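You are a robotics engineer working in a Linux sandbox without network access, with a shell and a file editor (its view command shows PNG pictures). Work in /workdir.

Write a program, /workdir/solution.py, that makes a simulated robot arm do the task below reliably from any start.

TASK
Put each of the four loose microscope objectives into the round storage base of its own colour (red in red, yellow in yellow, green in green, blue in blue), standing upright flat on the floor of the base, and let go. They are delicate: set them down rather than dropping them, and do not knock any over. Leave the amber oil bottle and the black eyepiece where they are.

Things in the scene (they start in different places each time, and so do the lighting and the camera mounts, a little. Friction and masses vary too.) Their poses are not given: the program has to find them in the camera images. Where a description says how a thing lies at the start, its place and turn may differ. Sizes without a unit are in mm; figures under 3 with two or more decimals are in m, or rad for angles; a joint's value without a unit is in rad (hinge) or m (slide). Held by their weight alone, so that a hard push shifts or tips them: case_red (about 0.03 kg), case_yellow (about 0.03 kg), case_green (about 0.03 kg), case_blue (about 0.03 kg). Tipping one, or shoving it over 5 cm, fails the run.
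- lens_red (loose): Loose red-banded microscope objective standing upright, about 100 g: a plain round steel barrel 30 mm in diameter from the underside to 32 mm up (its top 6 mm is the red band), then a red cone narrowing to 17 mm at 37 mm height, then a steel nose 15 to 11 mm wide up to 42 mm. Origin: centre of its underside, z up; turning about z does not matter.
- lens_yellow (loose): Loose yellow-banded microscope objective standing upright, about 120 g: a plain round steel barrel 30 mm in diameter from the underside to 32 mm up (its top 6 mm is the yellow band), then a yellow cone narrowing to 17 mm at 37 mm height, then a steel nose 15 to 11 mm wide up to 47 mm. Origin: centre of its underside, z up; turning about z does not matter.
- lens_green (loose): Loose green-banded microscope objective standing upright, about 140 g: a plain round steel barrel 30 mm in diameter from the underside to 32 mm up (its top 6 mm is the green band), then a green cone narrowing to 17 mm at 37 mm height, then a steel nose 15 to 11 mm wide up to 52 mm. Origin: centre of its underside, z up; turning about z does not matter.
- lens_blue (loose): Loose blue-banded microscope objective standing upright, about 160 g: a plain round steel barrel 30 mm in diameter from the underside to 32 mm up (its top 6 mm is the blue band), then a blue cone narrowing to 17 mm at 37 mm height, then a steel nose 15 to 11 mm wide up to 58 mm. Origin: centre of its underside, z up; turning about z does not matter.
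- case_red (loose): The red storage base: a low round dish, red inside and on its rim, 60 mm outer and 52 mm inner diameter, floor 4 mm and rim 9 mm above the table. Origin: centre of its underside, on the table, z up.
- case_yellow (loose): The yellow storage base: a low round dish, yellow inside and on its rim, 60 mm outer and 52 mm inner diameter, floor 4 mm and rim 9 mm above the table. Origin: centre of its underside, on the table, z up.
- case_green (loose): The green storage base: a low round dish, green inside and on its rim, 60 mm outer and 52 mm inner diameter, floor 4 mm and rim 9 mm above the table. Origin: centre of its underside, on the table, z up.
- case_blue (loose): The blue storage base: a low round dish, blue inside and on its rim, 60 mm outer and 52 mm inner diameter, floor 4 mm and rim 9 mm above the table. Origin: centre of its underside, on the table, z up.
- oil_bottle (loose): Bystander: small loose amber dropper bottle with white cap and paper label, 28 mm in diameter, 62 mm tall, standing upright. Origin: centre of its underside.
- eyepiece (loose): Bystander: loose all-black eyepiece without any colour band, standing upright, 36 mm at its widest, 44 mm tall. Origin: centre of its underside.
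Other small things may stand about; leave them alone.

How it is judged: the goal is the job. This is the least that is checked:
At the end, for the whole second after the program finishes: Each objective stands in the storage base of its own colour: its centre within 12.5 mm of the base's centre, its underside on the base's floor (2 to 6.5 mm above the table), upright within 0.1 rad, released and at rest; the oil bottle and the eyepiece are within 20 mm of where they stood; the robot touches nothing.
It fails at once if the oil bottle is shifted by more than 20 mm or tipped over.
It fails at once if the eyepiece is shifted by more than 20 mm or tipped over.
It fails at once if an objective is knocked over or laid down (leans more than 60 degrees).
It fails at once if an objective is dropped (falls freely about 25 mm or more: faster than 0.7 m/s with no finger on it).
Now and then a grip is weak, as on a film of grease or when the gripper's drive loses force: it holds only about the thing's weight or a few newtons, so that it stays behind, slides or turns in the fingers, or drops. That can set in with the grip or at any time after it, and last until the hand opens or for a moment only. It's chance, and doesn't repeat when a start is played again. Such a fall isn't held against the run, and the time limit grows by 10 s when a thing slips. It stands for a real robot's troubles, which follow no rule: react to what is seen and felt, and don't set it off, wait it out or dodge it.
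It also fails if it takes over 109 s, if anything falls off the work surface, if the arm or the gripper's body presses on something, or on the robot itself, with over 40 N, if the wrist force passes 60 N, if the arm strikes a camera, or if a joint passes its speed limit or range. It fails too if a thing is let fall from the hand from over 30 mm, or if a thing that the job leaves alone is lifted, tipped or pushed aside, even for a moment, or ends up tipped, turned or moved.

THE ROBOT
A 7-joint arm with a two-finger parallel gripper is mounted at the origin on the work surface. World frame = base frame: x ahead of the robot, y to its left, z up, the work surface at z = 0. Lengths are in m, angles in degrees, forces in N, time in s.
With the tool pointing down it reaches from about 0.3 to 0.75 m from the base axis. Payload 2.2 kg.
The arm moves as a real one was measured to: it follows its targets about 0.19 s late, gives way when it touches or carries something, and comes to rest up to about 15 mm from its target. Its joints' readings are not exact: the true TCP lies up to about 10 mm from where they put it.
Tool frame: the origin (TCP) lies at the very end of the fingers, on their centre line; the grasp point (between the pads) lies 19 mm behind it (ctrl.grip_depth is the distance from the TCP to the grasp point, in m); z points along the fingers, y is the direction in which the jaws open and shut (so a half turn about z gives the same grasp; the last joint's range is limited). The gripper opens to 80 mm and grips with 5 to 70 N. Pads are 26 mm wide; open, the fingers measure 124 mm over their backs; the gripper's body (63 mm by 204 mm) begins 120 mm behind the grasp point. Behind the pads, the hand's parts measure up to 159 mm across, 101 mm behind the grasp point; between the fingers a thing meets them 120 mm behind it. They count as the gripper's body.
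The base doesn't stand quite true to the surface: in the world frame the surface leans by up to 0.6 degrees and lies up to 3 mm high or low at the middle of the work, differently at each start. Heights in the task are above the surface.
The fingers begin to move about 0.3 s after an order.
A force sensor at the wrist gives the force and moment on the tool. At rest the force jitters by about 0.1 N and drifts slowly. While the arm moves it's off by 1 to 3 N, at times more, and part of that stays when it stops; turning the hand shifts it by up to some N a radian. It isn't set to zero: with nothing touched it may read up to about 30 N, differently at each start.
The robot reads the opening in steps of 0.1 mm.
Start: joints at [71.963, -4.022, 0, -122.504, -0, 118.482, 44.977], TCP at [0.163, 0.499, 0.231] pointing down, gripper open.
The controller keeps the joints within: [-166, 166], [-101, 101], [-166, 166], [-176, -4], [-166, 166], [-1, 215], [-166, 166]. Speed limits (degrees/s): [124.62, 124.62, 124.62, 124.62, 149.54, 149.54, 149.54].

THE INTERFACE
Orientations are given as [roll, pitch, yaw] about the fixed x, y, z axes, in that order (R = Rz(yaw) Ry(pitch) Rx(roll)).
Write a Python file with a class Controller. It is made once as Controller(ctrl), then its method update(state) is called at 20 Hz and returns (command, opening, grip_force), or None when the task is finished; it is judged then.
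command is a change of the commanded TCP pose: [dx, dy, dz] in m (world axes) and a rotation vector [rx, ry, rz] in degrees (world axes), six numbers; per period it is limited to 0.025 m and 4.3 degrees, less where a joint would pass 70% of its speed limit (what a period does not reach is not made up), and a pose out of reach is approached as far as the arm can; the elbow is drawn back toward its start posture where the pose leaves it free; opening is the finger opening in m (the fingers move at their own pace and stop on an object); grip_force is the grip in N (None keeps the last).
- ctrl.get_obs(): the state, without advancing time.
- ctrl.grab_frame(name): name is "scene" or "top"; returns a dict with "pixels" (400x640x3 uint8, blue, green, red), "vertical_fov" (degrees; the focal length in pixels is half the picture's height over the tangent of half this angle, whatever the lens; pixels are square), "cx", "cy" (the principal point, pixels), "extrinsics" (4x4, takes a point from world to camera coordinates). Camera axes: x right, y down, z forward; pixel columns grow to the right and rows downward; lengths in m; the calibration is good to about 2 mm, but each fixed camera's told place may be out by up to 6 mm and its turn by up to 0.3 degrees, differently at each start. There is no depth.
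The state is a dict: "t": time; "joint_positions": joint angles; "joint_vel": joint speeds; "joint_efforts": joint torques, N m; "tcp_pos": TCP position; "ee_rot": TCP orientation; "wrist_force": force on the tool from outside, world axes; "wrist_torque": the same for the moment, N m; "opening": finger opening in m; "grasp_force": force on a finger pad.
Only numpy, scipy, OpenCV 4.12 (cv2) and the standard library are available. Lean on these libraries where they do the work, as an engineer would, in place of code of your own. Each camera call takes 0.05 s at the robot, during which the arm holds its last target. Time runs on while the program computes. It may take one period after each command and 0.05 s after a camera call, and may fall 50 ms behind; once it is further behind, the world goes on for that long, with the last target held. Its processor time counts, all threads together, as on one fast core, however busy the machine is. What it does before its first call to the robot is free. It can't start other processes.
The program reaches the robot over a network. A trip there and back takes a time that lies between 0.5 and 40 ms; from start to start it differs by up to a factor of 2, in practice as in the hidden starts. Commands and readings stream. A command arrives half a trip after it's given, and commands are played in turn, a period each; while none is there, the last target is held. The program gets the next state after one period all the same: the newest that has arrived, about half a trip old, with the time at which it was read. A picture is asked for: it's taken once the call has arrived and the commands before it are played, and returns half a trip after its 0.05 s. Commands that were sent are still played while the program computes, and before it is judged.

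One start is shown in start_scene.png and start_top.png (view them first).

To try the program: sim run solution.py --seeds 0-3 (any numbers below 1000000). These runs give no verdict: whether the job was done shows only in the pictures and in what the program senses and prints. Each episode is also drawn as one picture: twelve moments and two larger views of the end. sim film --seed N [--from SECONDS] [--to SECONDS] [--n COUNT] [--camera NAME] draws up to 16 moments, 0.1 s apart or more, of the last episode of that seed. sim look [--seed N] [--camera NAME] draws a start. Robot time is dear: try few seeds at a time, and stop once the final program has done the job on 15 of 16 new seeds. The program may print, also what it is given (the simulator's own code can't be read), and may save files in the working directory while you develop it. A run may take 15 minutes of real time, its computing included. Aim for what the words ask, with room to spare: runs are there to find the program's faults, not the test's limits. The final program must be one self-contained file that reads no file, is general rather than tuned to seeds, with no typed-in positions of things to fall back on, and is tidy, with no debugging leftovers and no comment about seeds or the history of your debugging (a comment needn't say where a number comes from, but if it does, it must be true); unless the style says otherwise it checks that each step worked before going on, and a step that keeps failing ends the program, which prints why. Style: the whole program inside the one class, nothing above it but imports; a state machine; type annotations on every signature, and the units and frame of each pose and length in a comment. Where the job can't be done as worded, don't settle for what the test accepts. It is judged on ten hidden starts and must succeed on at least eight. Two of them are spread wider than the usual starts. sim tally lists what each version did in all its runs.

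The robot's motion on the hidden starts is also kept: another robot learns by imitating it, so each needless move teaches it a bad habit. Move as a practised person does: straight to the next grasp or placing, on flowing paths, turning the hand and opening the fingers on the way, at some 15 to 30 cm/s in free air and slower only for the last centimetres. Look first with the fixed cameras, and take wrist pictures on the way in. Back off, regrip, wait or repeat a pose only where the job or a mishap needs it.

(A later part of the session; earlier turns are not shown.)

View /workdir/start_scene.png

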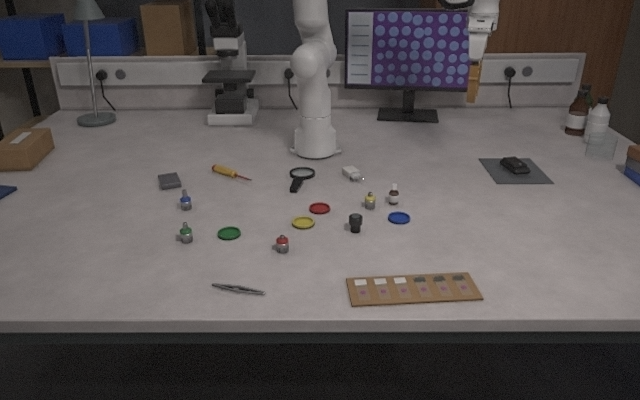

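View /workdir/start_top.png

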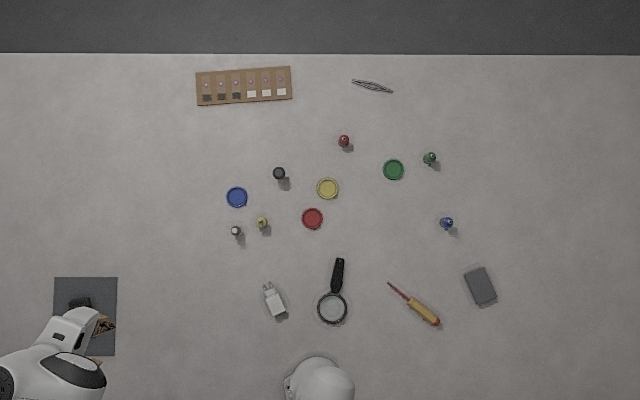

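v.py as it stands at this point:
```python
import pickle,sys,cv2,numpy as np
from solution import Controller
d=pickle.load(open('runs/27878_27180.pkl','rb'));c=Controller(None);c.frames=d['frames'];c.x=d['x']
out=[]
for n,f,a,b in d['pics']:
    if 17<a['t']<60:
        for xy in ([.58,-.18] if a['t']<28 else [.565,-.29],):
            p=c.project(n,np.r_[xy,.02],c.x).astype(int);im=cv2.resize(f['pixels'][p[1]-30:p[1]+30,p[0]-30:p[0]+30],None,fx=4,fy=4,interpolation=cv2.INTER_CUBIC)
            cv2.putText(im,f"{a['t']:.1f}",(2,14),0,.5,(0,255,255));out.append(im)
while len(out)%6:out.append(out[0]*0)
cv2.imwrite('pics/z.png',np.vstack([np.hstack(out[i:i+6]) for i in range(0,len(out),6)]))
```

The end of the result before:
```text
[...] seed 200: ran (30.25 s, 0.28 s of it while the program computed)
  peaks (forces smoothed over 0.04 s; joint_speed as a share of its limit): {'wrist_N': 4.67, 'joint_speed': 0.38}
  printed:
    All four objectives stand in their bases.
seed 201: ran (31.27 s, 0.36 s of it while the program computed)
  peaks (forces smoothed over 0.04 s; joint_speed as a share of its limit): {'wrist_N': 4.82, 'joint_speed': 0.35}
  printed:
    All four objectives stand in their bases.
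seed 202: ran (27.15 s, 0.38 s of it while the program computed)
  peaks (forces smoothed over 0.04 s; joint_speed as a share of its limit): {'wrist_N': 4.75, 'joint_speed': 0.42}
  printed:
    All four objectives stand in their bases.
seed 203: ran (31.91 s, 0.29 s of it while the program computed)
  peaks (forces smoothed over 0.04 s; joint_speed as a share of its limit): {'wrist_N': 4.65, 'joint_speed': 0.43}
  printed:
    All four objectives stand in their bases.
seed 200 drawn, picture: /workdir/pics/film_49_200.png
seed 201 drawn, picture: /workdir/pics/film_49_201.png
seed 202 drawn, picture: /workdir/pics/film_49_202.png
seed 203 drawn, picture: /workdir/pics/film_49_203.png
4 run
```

```bash
cd /workdir && cat > fin.py <<'E'
import sys,glob,cv2,numpy as np
rows=[]
for s in sys.argv[1:]:
    im=cv2.imread(sorted(glob.glob(f'pics/film_*_{s}.png'),key=lambda p:int(p.split('_')[1]))[-1])
    a=im[790:990,130:470];b=im[820:1020,720:1090]
    r=cv2.resize(np.hstack([a,b]),None,fx=2.4,fy=2.4,interpolation=cv2.INTER_CUBIC);r=cv2.convertScaleAbs(r,alpha=1.3);cv2.putText(r,s,(5,25),0,.9,(0,255,255),2);rows.append(r)
cv2.imwrite('pics/z.png',np.vstack(rows))
E
python3 fin.py 200 201 202 203
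```

View /workdir/pics/z.png

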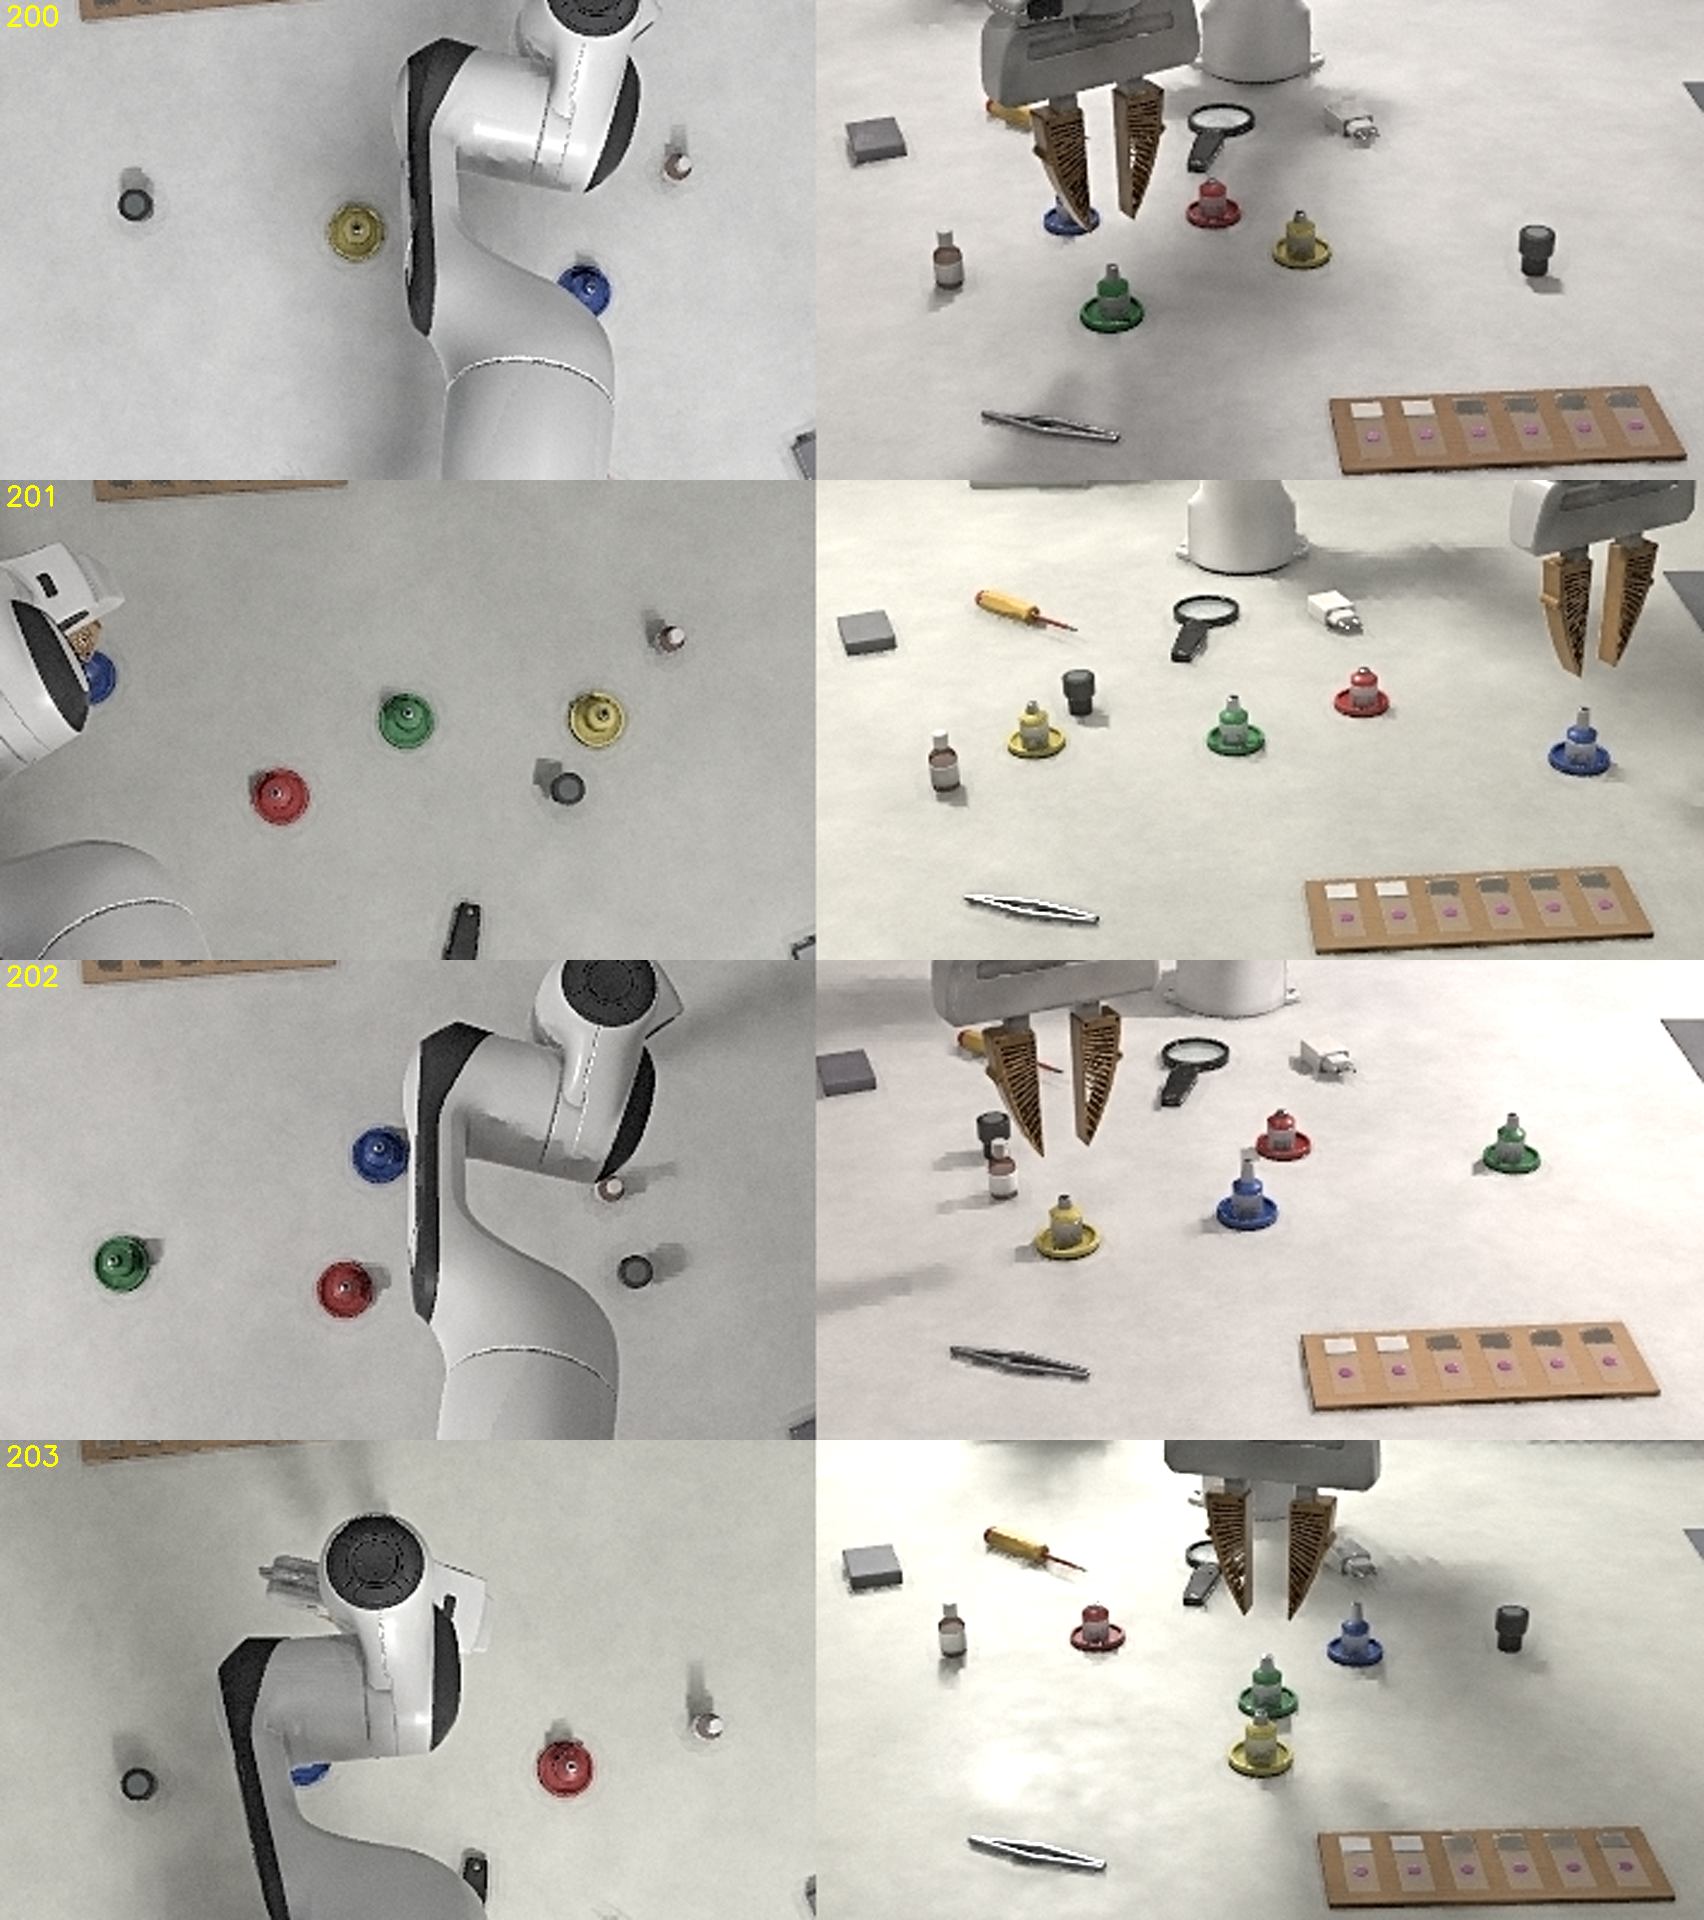

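```bash
cd /workdir && sim run solution.py --seeds 204-207 | grep -v drawn; python3 fin.py 204 205 206 207; sim tally | tail -2
```

View /workdir/pics/z.png

```text
seed 204: ran (34.19 s, 0.42 s of it while the program computed)
  peaks (forces smoothed over 0.04 s; joint_speed as a share of its limit): {'wrist_N': 6.53, 'joint_speed': 0.34}
  printed:
    All four objectives stand in their bases.
seed 205: ran (31.26 s, 0.37 s of it while the program computed)
  peaks (forces smoothed over 0.04 s; joint_speed as a share of its limit): {'wrist_N': 5.14, 'joint_speed': 0.34}
  printed:
    All four objectives stand in their bases.
seed 206: ran (31.98 s, 0.37 s of it while the program computed)
  peaks (forces smoothed over 0.04 s; joint_speed as a share of its limit): {'wrist_N': 6.01, 'joint_speed': 0.43}
  printed:
    All four objectives stand in their bases.
seed 207: ran (38.91 s, 0.37 s of it while the program computed)
  peaks (forces smoothed over 0.04 s; joint_speed as a share of its limit): {'wrist_N': 4.03, 'joint_speed': 0.37}
  printed:
    blue: the lens is slipping; putting it down
    All four objectives stand in their bases.
4 run
version 11, dev.py: 2 runs, on seeds 106,108; peak wrist force 10 N, highest fall 25 mm, largest shift of a thing to be left alone 0 mm
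version 12, solution.py as it stands: 8 runs, on seeds 200-207; peak wrist force 6 N, highest fall 0 mm, largest shift of a thing to be left alone 0 mm
```

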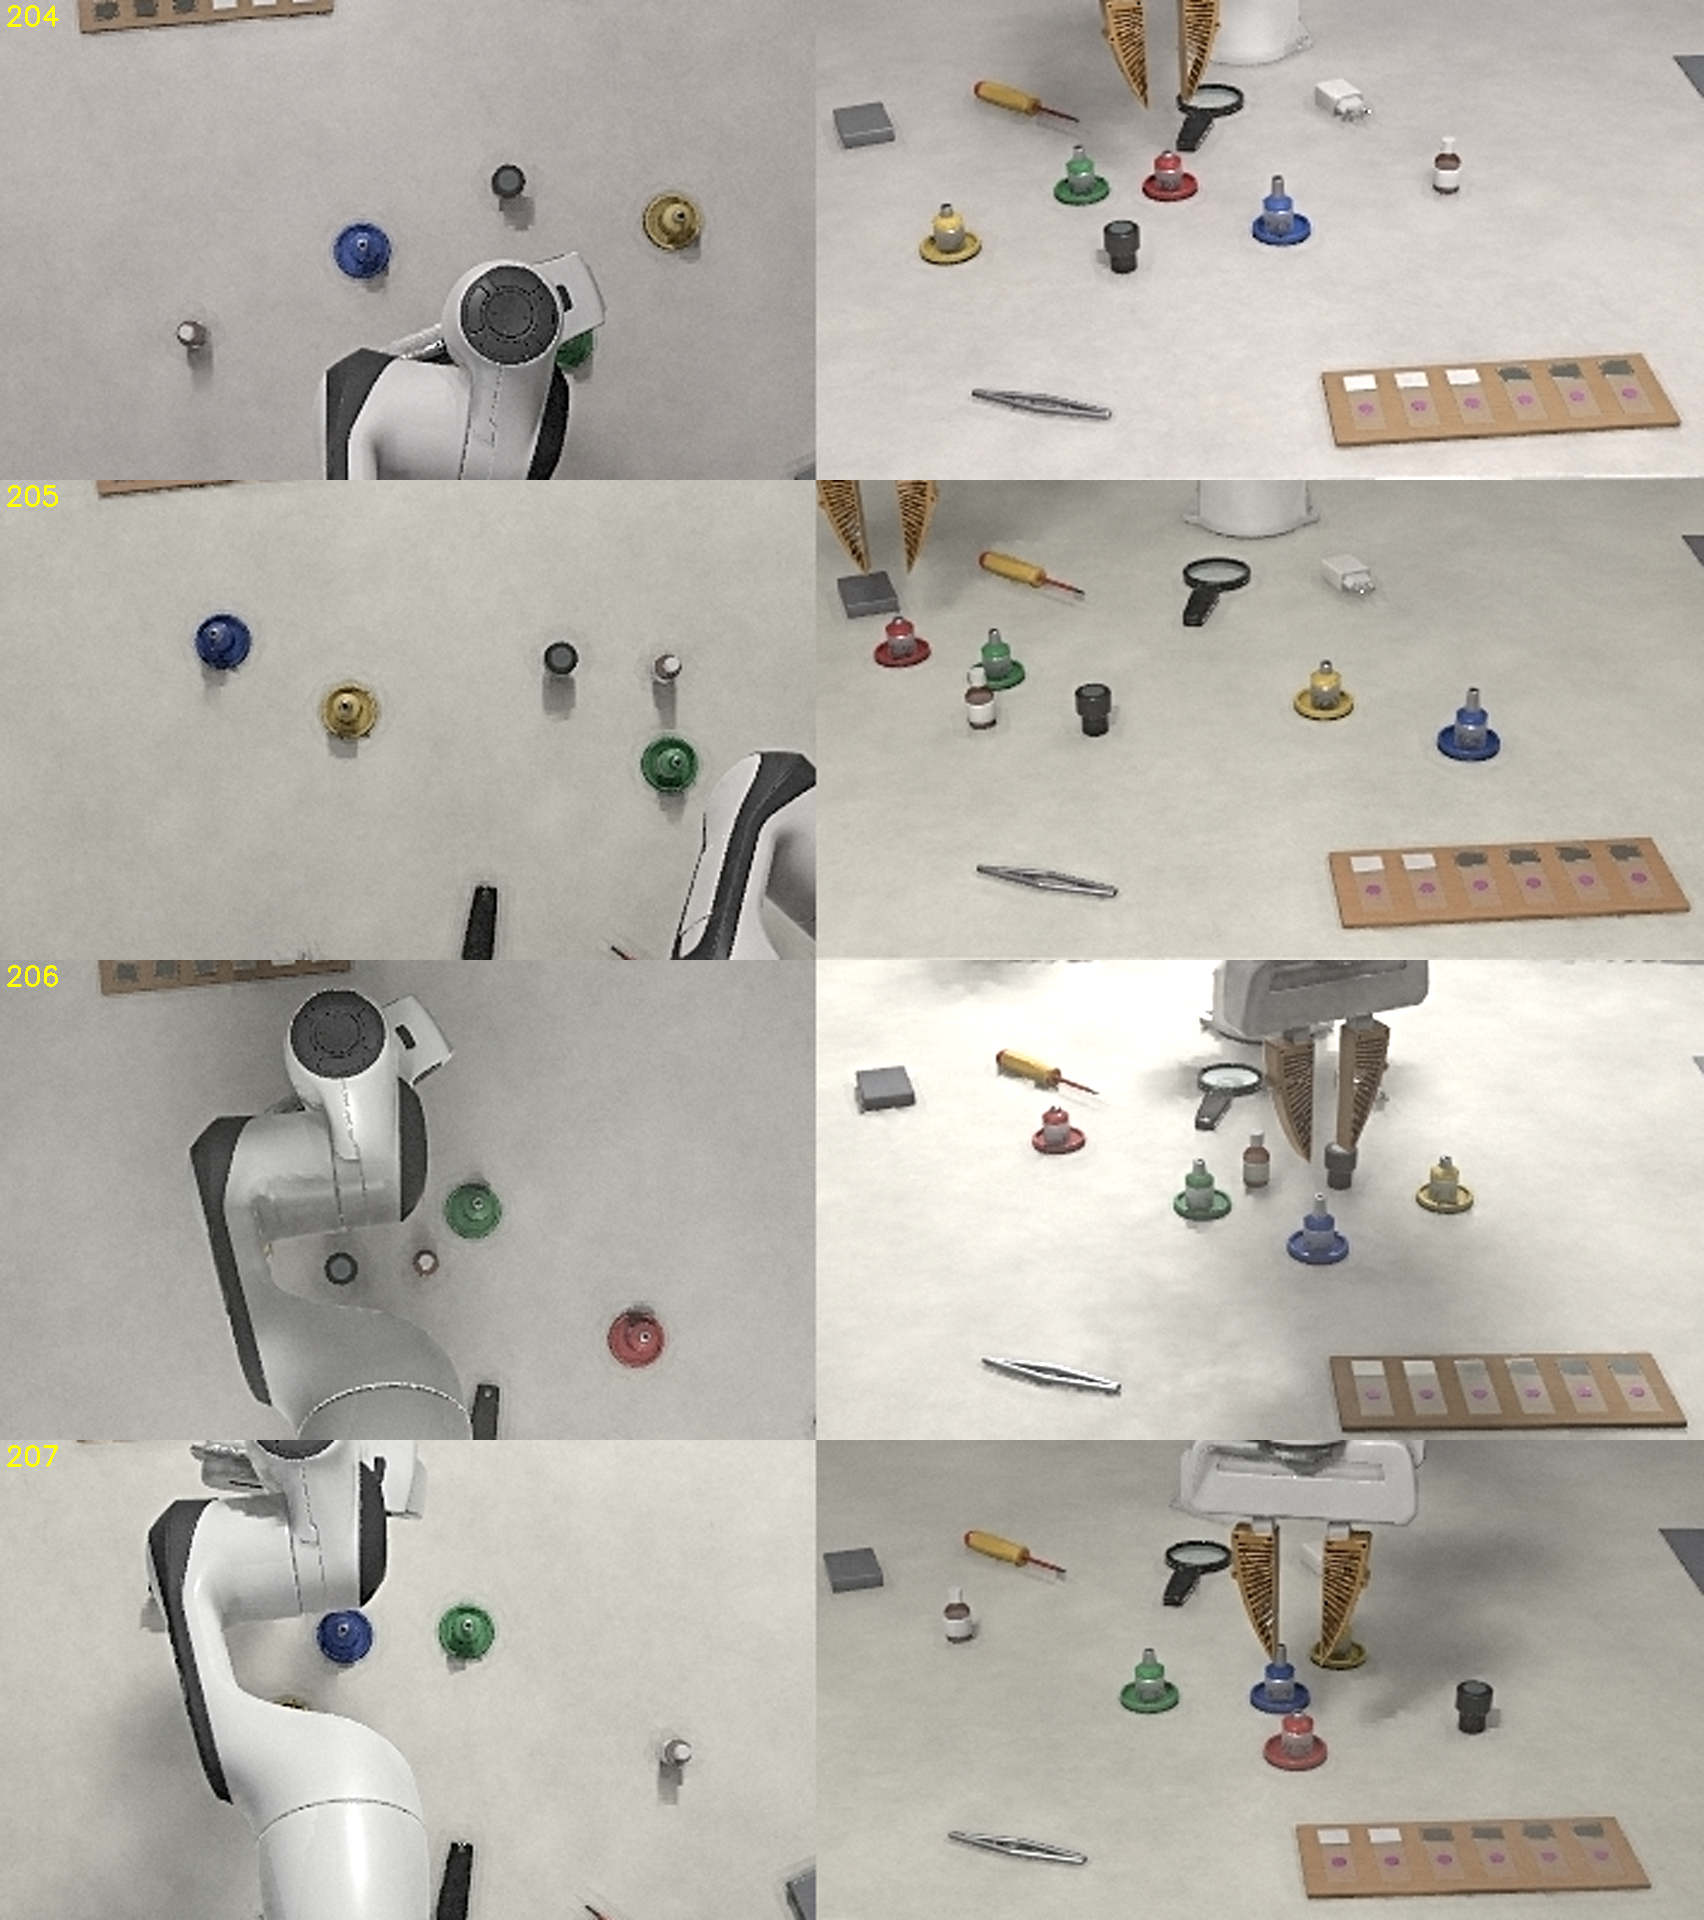

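```bash
cd /workdir && sim film --seed 207 --from 26 --to 38 --n 6 --camera scene; sim run solution.py --seeds 208-211 | grep -v drawn; python3 fin.py 208 209 210 211; sim tally | tail -1
```

View /workdir/pics/z.png

```text
picture: /workdir/pics/part_3_207.png
seed 208: ran (35.11 s, 0.3 s of it while the program computed)
  peaks (forces smoothed over 0.04 s; joint_speed as a share of its limit): {'wrist_N': 6.22, 'joint_speed': 0.39}
  printed:
    green: the lens is slipping; putting it down
    All four objectives stand in their bases.
seed 209: ran (30.36 s, 0.36 s of it while the program computed)
  peaks (forces smoothed over 0.04 s; joint_speed as a share of its limit): {'wrist_N': 5.39, 'joint_speed': 0.36}
  printed:
    All four objectives stand in their bases.
seed 210: ran (32.83 s, 0.4 s of it while the program computed)
  peaks (forces smoothed over 0.04 s; joint_speed as a share of its limit): {'wrist_N': 3.71, 'joint_speed': 0.43}
  printed:
    All four objectives stand in their bases.
seed 211: ran (36.44 s, 0.37 s of it while the program computed)
  peaks (forces smoothed over 0.04 s; joint_speed as a share of its limit): {'wrist_N': 6.19, 'joint_speed': 0.47}
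  printed:
    red: the lens is slipping; putting it down
    All four objectives stand in their bases.
4 run
version 12, solution.py as it stands: 12 runs, on seeds 200-211; peak wrist force 6 N, highest fall 0 mm, largest shift of a thing to be left alone 0 mm
```

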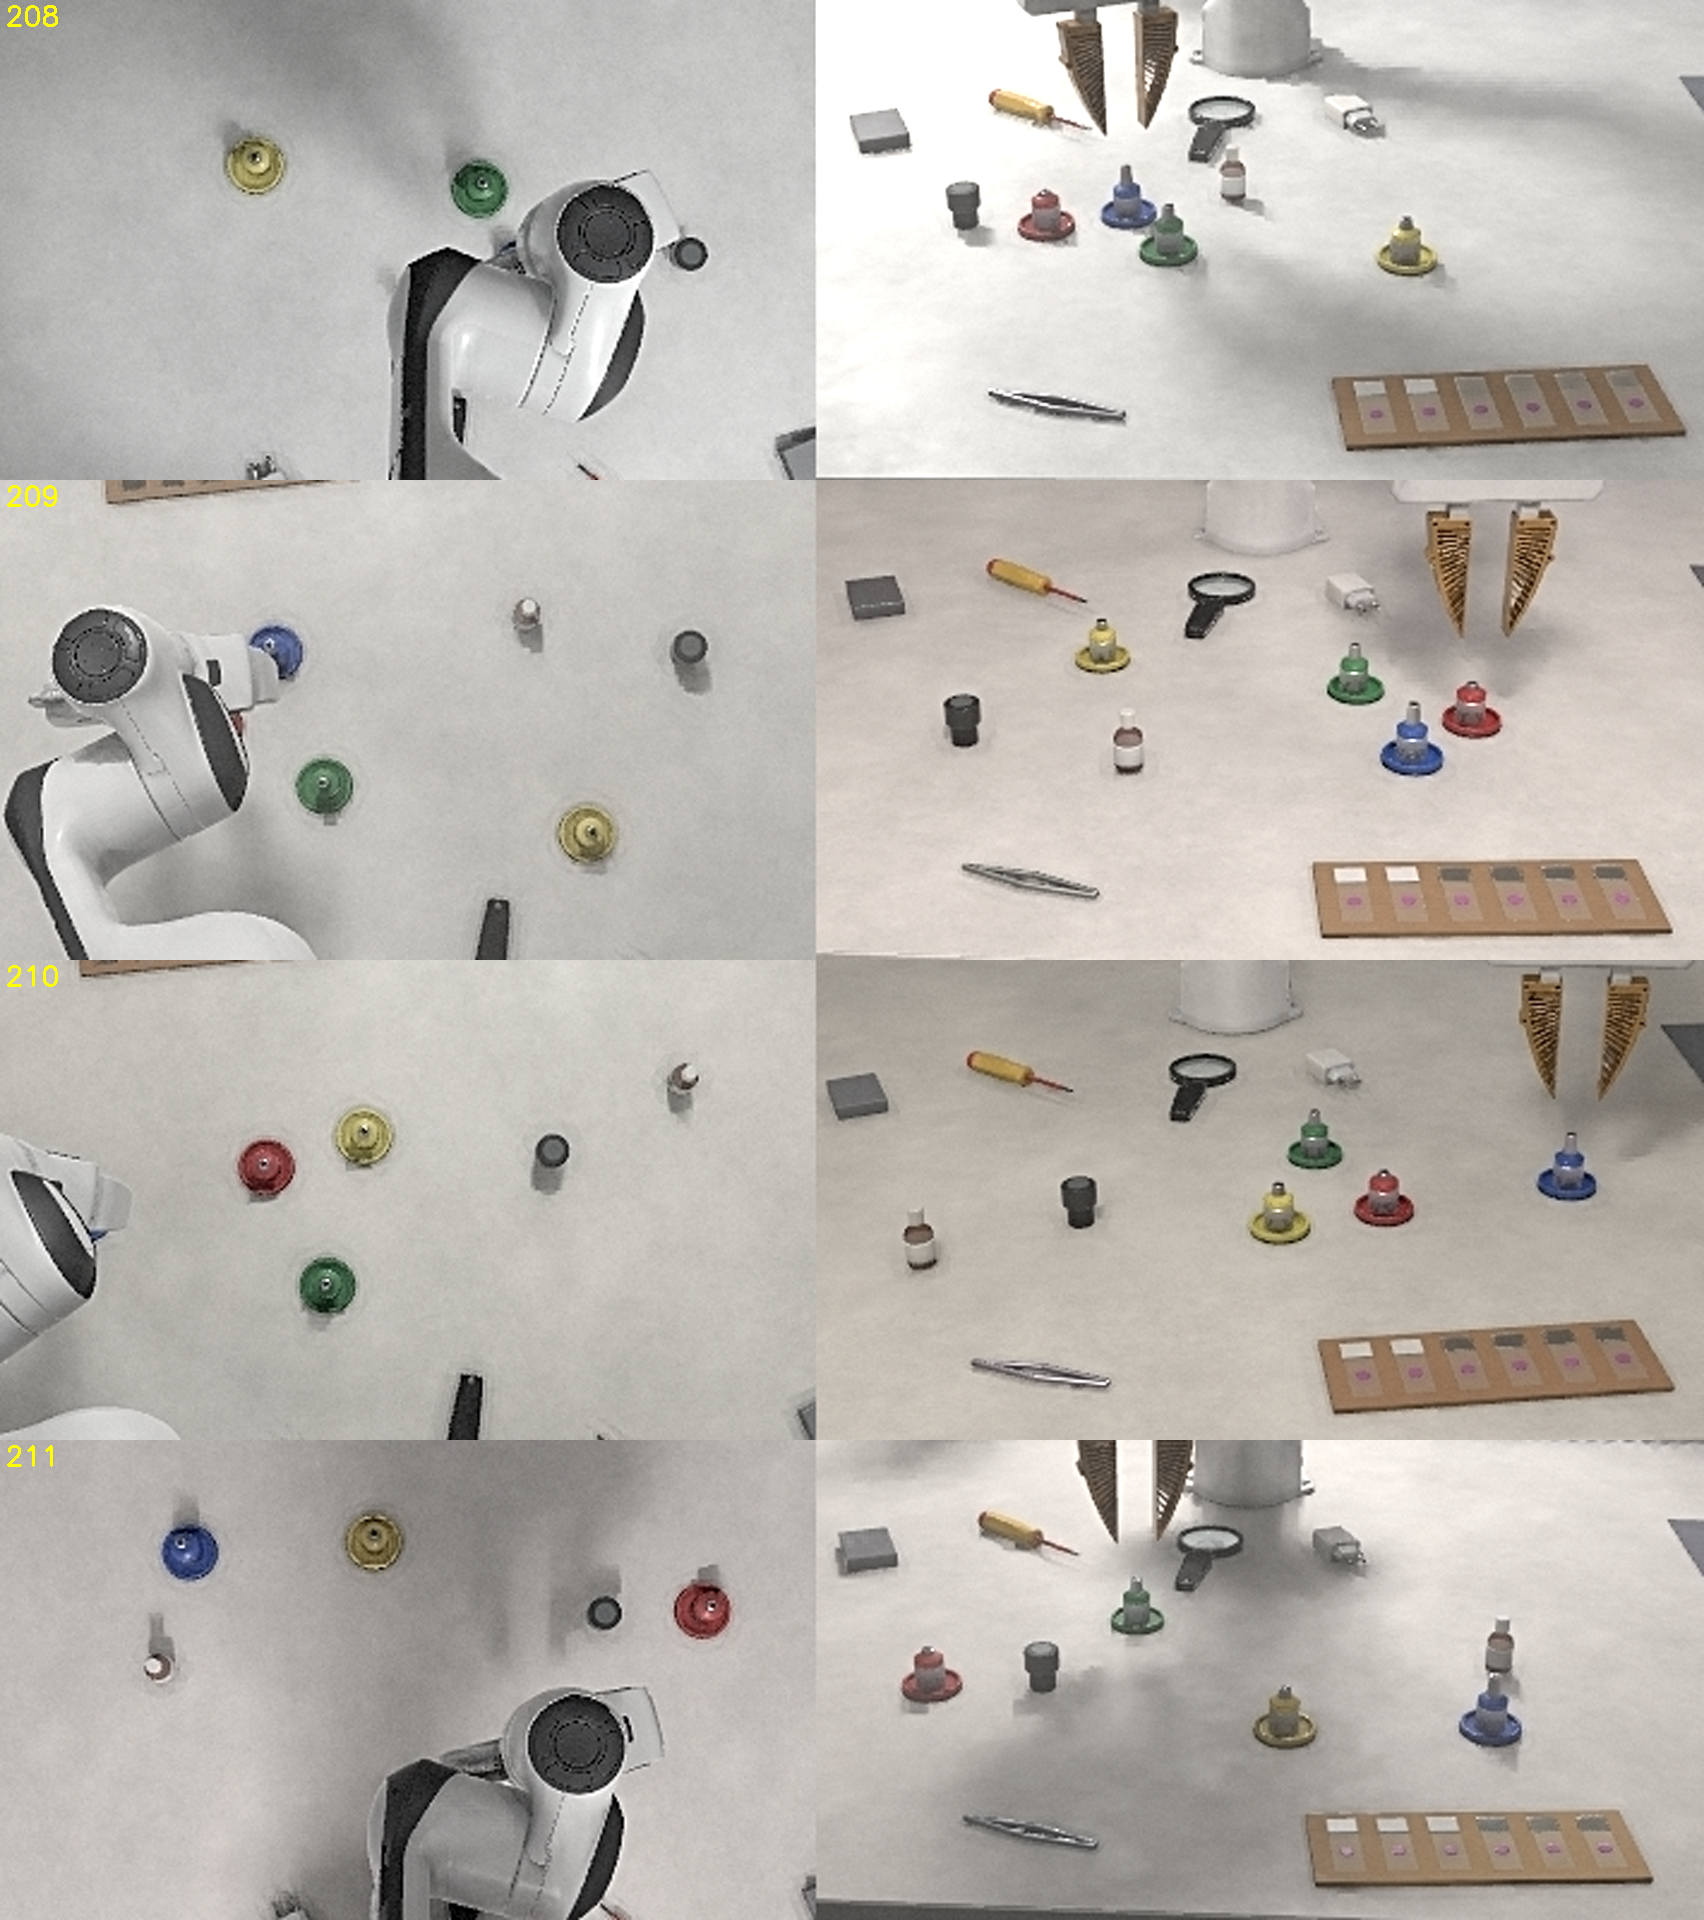

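```bash
cd /workdir && sim run solution.py --seeds 212-215 | grep -v drawn; python3 fin.py 212 213 214 215; sim tally
```

View /workdir/pics/z.png

View /workdir/pics/part_3_207.png

```text
seed 212: ran (40.43 s, 0.36 s of it while the program computed)
  peaks (forces smoothed over 0.04 s; joint_speed as a share of its limit): {'wrist_N': 6.07, 'joint_speed': 0.36}
  printed:
    yellow: the lens is slipping; putting it down
    All four objectives stand in their bases.
seed 213: ran (29.32 s, 0.41 s of it while the program computed)
  peaks (forces smoothed over 0.04 s; joint_speed as a share of its limit): {'wrist_N': 5.01, 'joint_speed': 0.38}
  printed:
    All four objectives stand in their bases.
seed 214: ran (36.38 s, 0.38 s of it while the program computed)
  peaks (forces smoothed over 0.04 s; joint_speed as a share of its limit): {'wrist_N': 4.55, 'joint_speed': 0.48}
  printed:
    yellow: the lens is slipping; putting it down
    All four objectives stand in their bases.
seed 215: ran (31.12 s, 0.4 s of it while the program computed)
  peaks (forces smoothed over 0.04 s; joint_speed as a share of its limit): {'wrist_N': 4.61, 'joint_speed': 0.37}
  printed:
    All four objectives stand in their bases.
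4 run
version 1, cap.py: 8 runs, on seeds 0-7; peak wrist force 0 N, highest fall 0 mm, largest shift of a thing to be left alone 0 mm
version 2, ex.py: 1 runs, on seeds 0; peak wrist force 3 N, highest fall 0 mm, largest shift of a thing to be left alone 0 mm
version 3, cap.py: 12 runs, on seeds 12-13,15,18,21,24,26,29,35,39,41,43; peak wrist force 0 N, highest fall 0 mm, largest shift of a thing to be left alone 0 mm
version 4, dev.py: 2 runs, on seeds 0,7; peak wrist force 7 N, highest fall 61 mm, largest shift of a thing to be left alone 0 mm
version 5, dev.py: 2 runs, on seeds 0,12; peak wrist force 9 N, highest fall 0 mm, largest shift of a thing to be left alone 0 mm
version 6, dev.py: 4 runs, on seeds 15,18,26,35; peak wrist force 8 N, highest fall 0 mm, largest shift of a thing to be left alone 0 mm
version 7, dev.py: 2 runs, on seeds 1,3; peak wrist force 10 N, highest fall 20 mm, largest shift of a thing to be left alone 17 mm
version 8, dev.py: 6 runs, on seeds 100-105; peak wrist force 6 N, highest fall 0 mm, largest shift of a thing to be left alone 0 mm
version 9, dev.py: 3 runs, on seeds 103-105; peak wrist force 18 N, highest fall 1 mm, largest shift of a thing to be left alone 0 mm
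version 10, dev.py: 3 runs, on seeds 105-107; peak wrist force 5 N, highest fall 0 mm, largest shift of a thing to be left alone 0 mm
version 11, dev.py: 2 runs, on seeds 106,108; peak wrist force 10 N, highest fall 25 mm, largest shift of a thing to be left alone 0 mm
version 12, solution.py as it stands: 16 runs, on seeds 200-215; peak wrist force 6 N, highest fall 0 mm, largest shift of a thing to be left alone 0 mm
```

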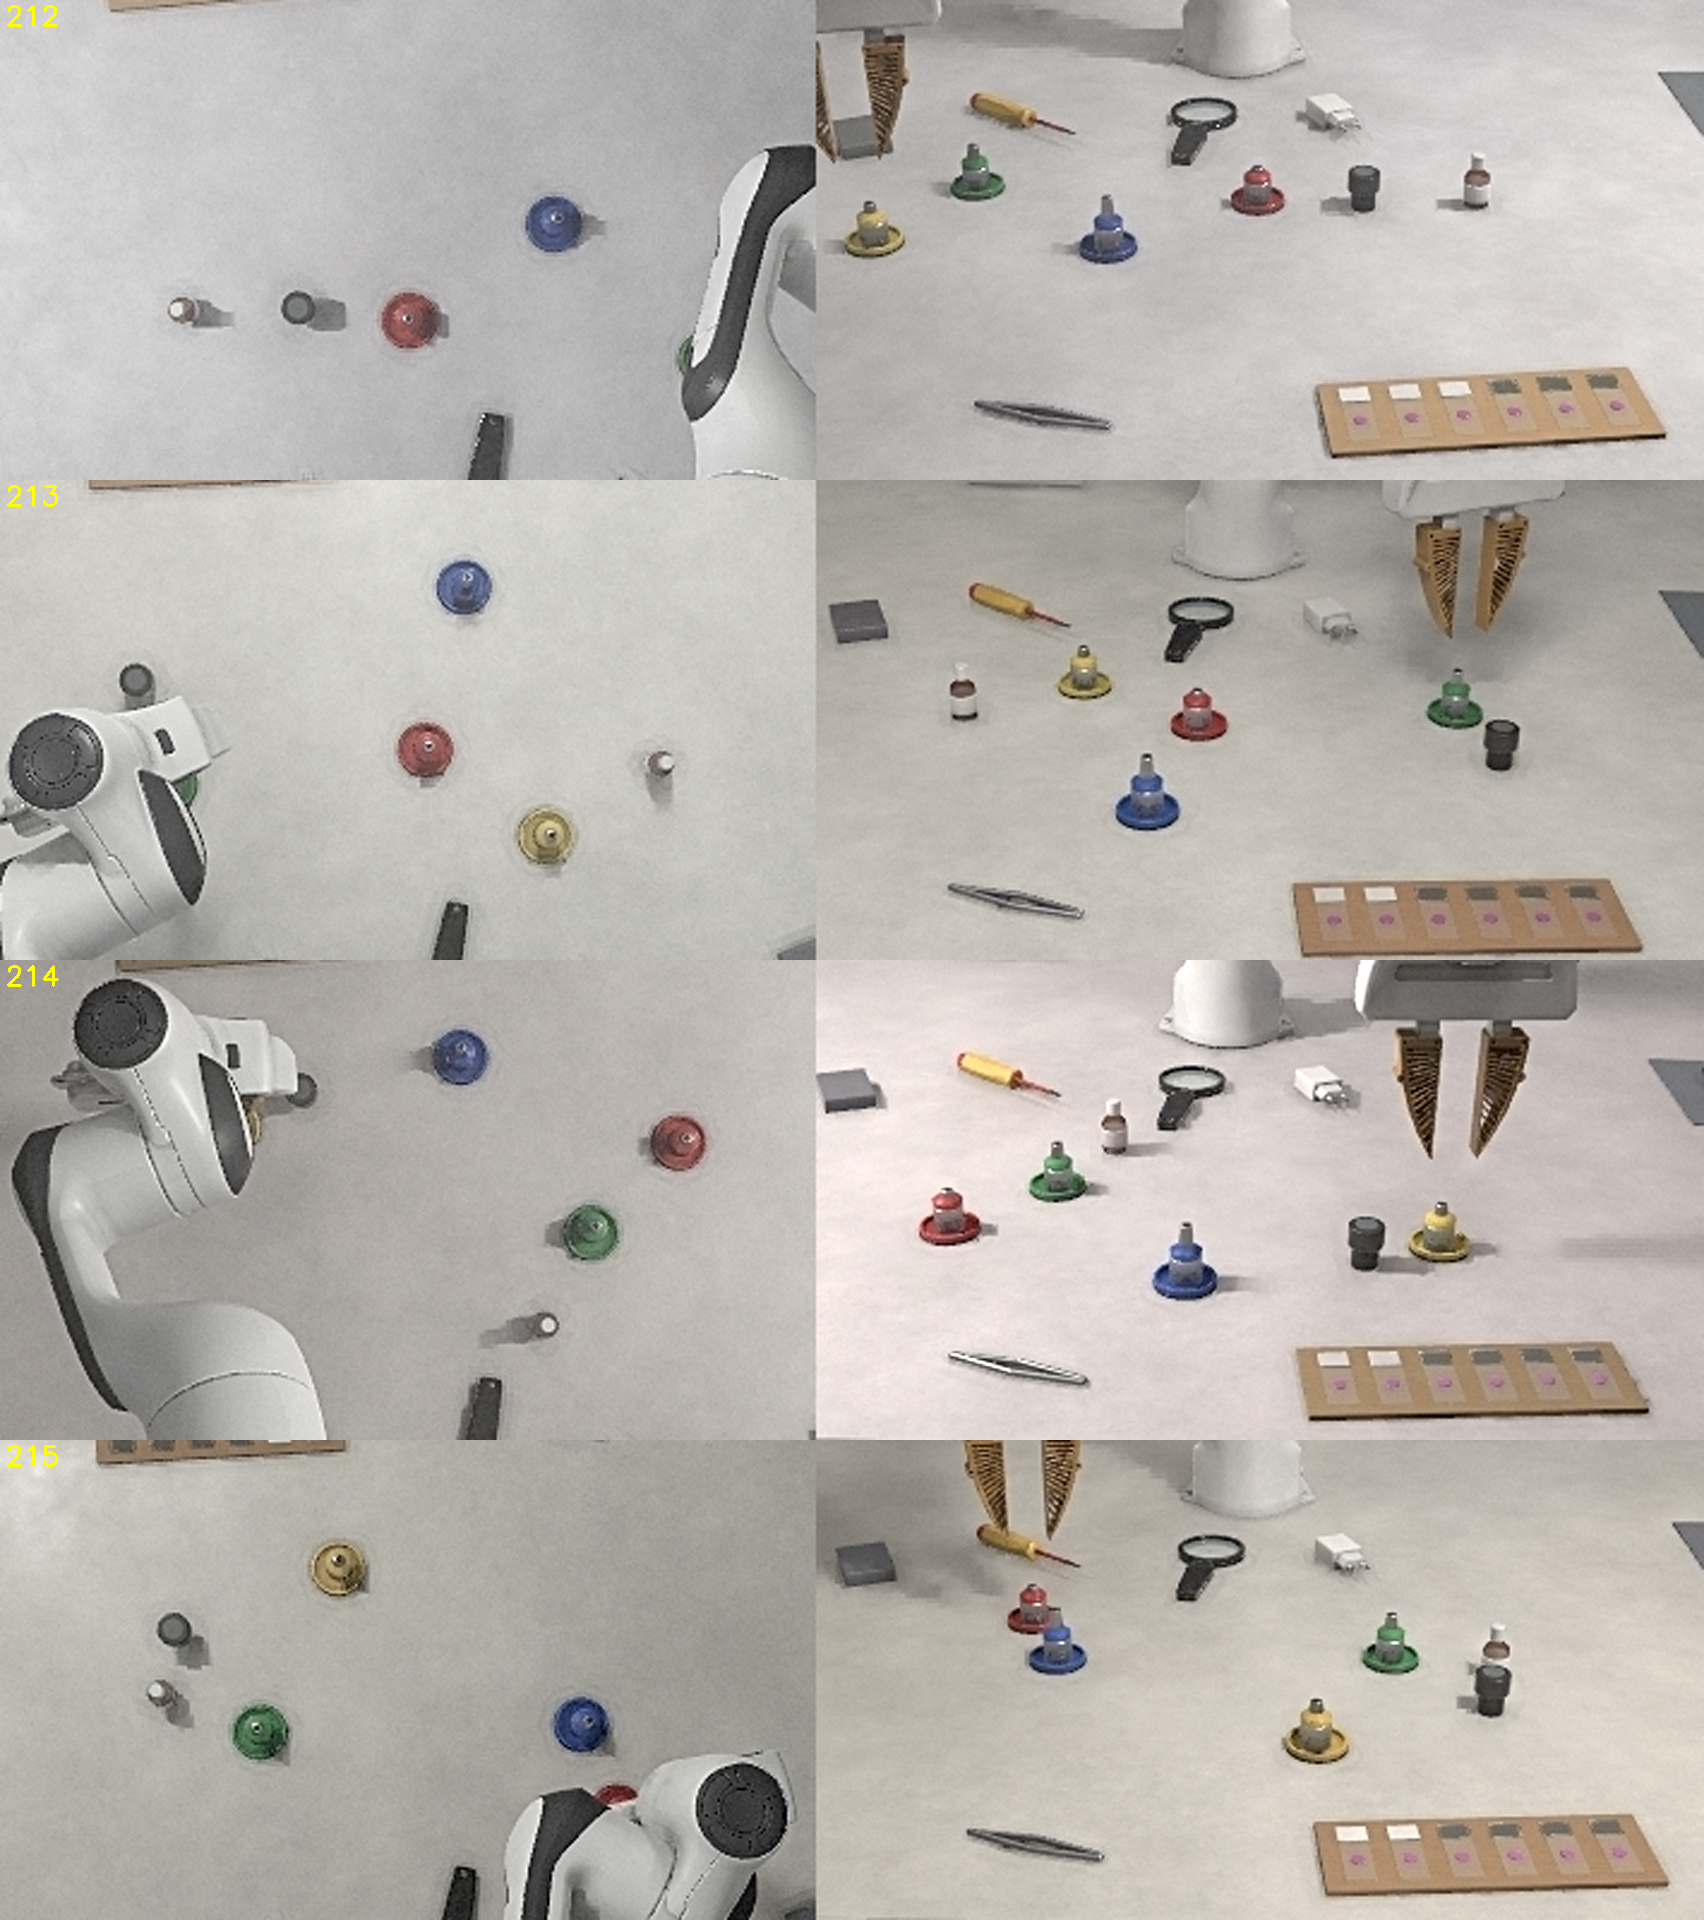

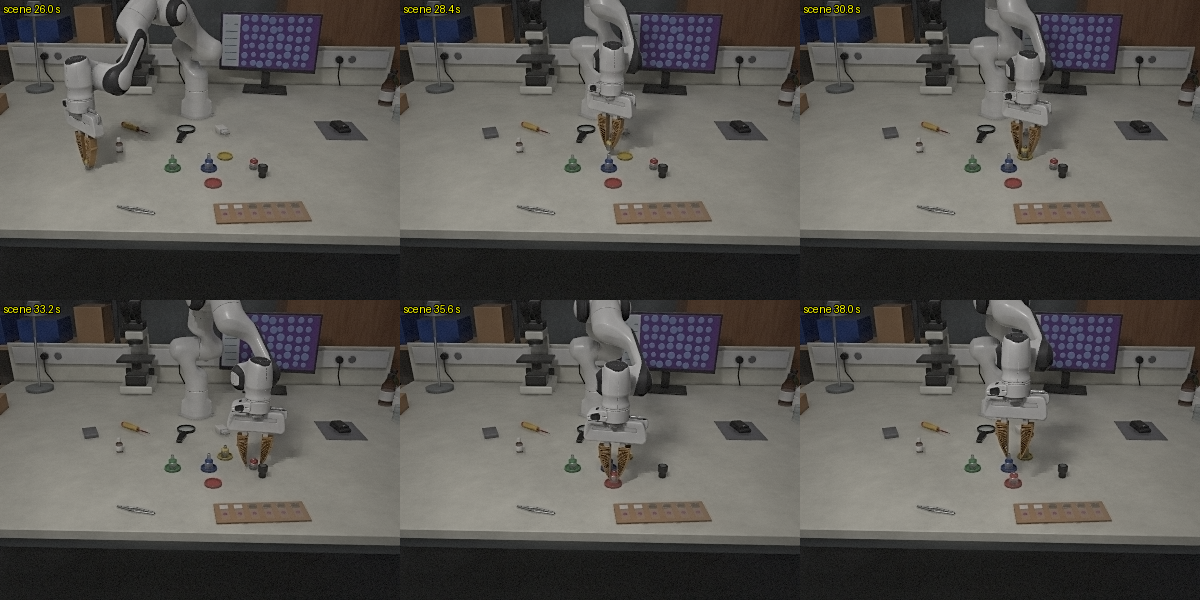

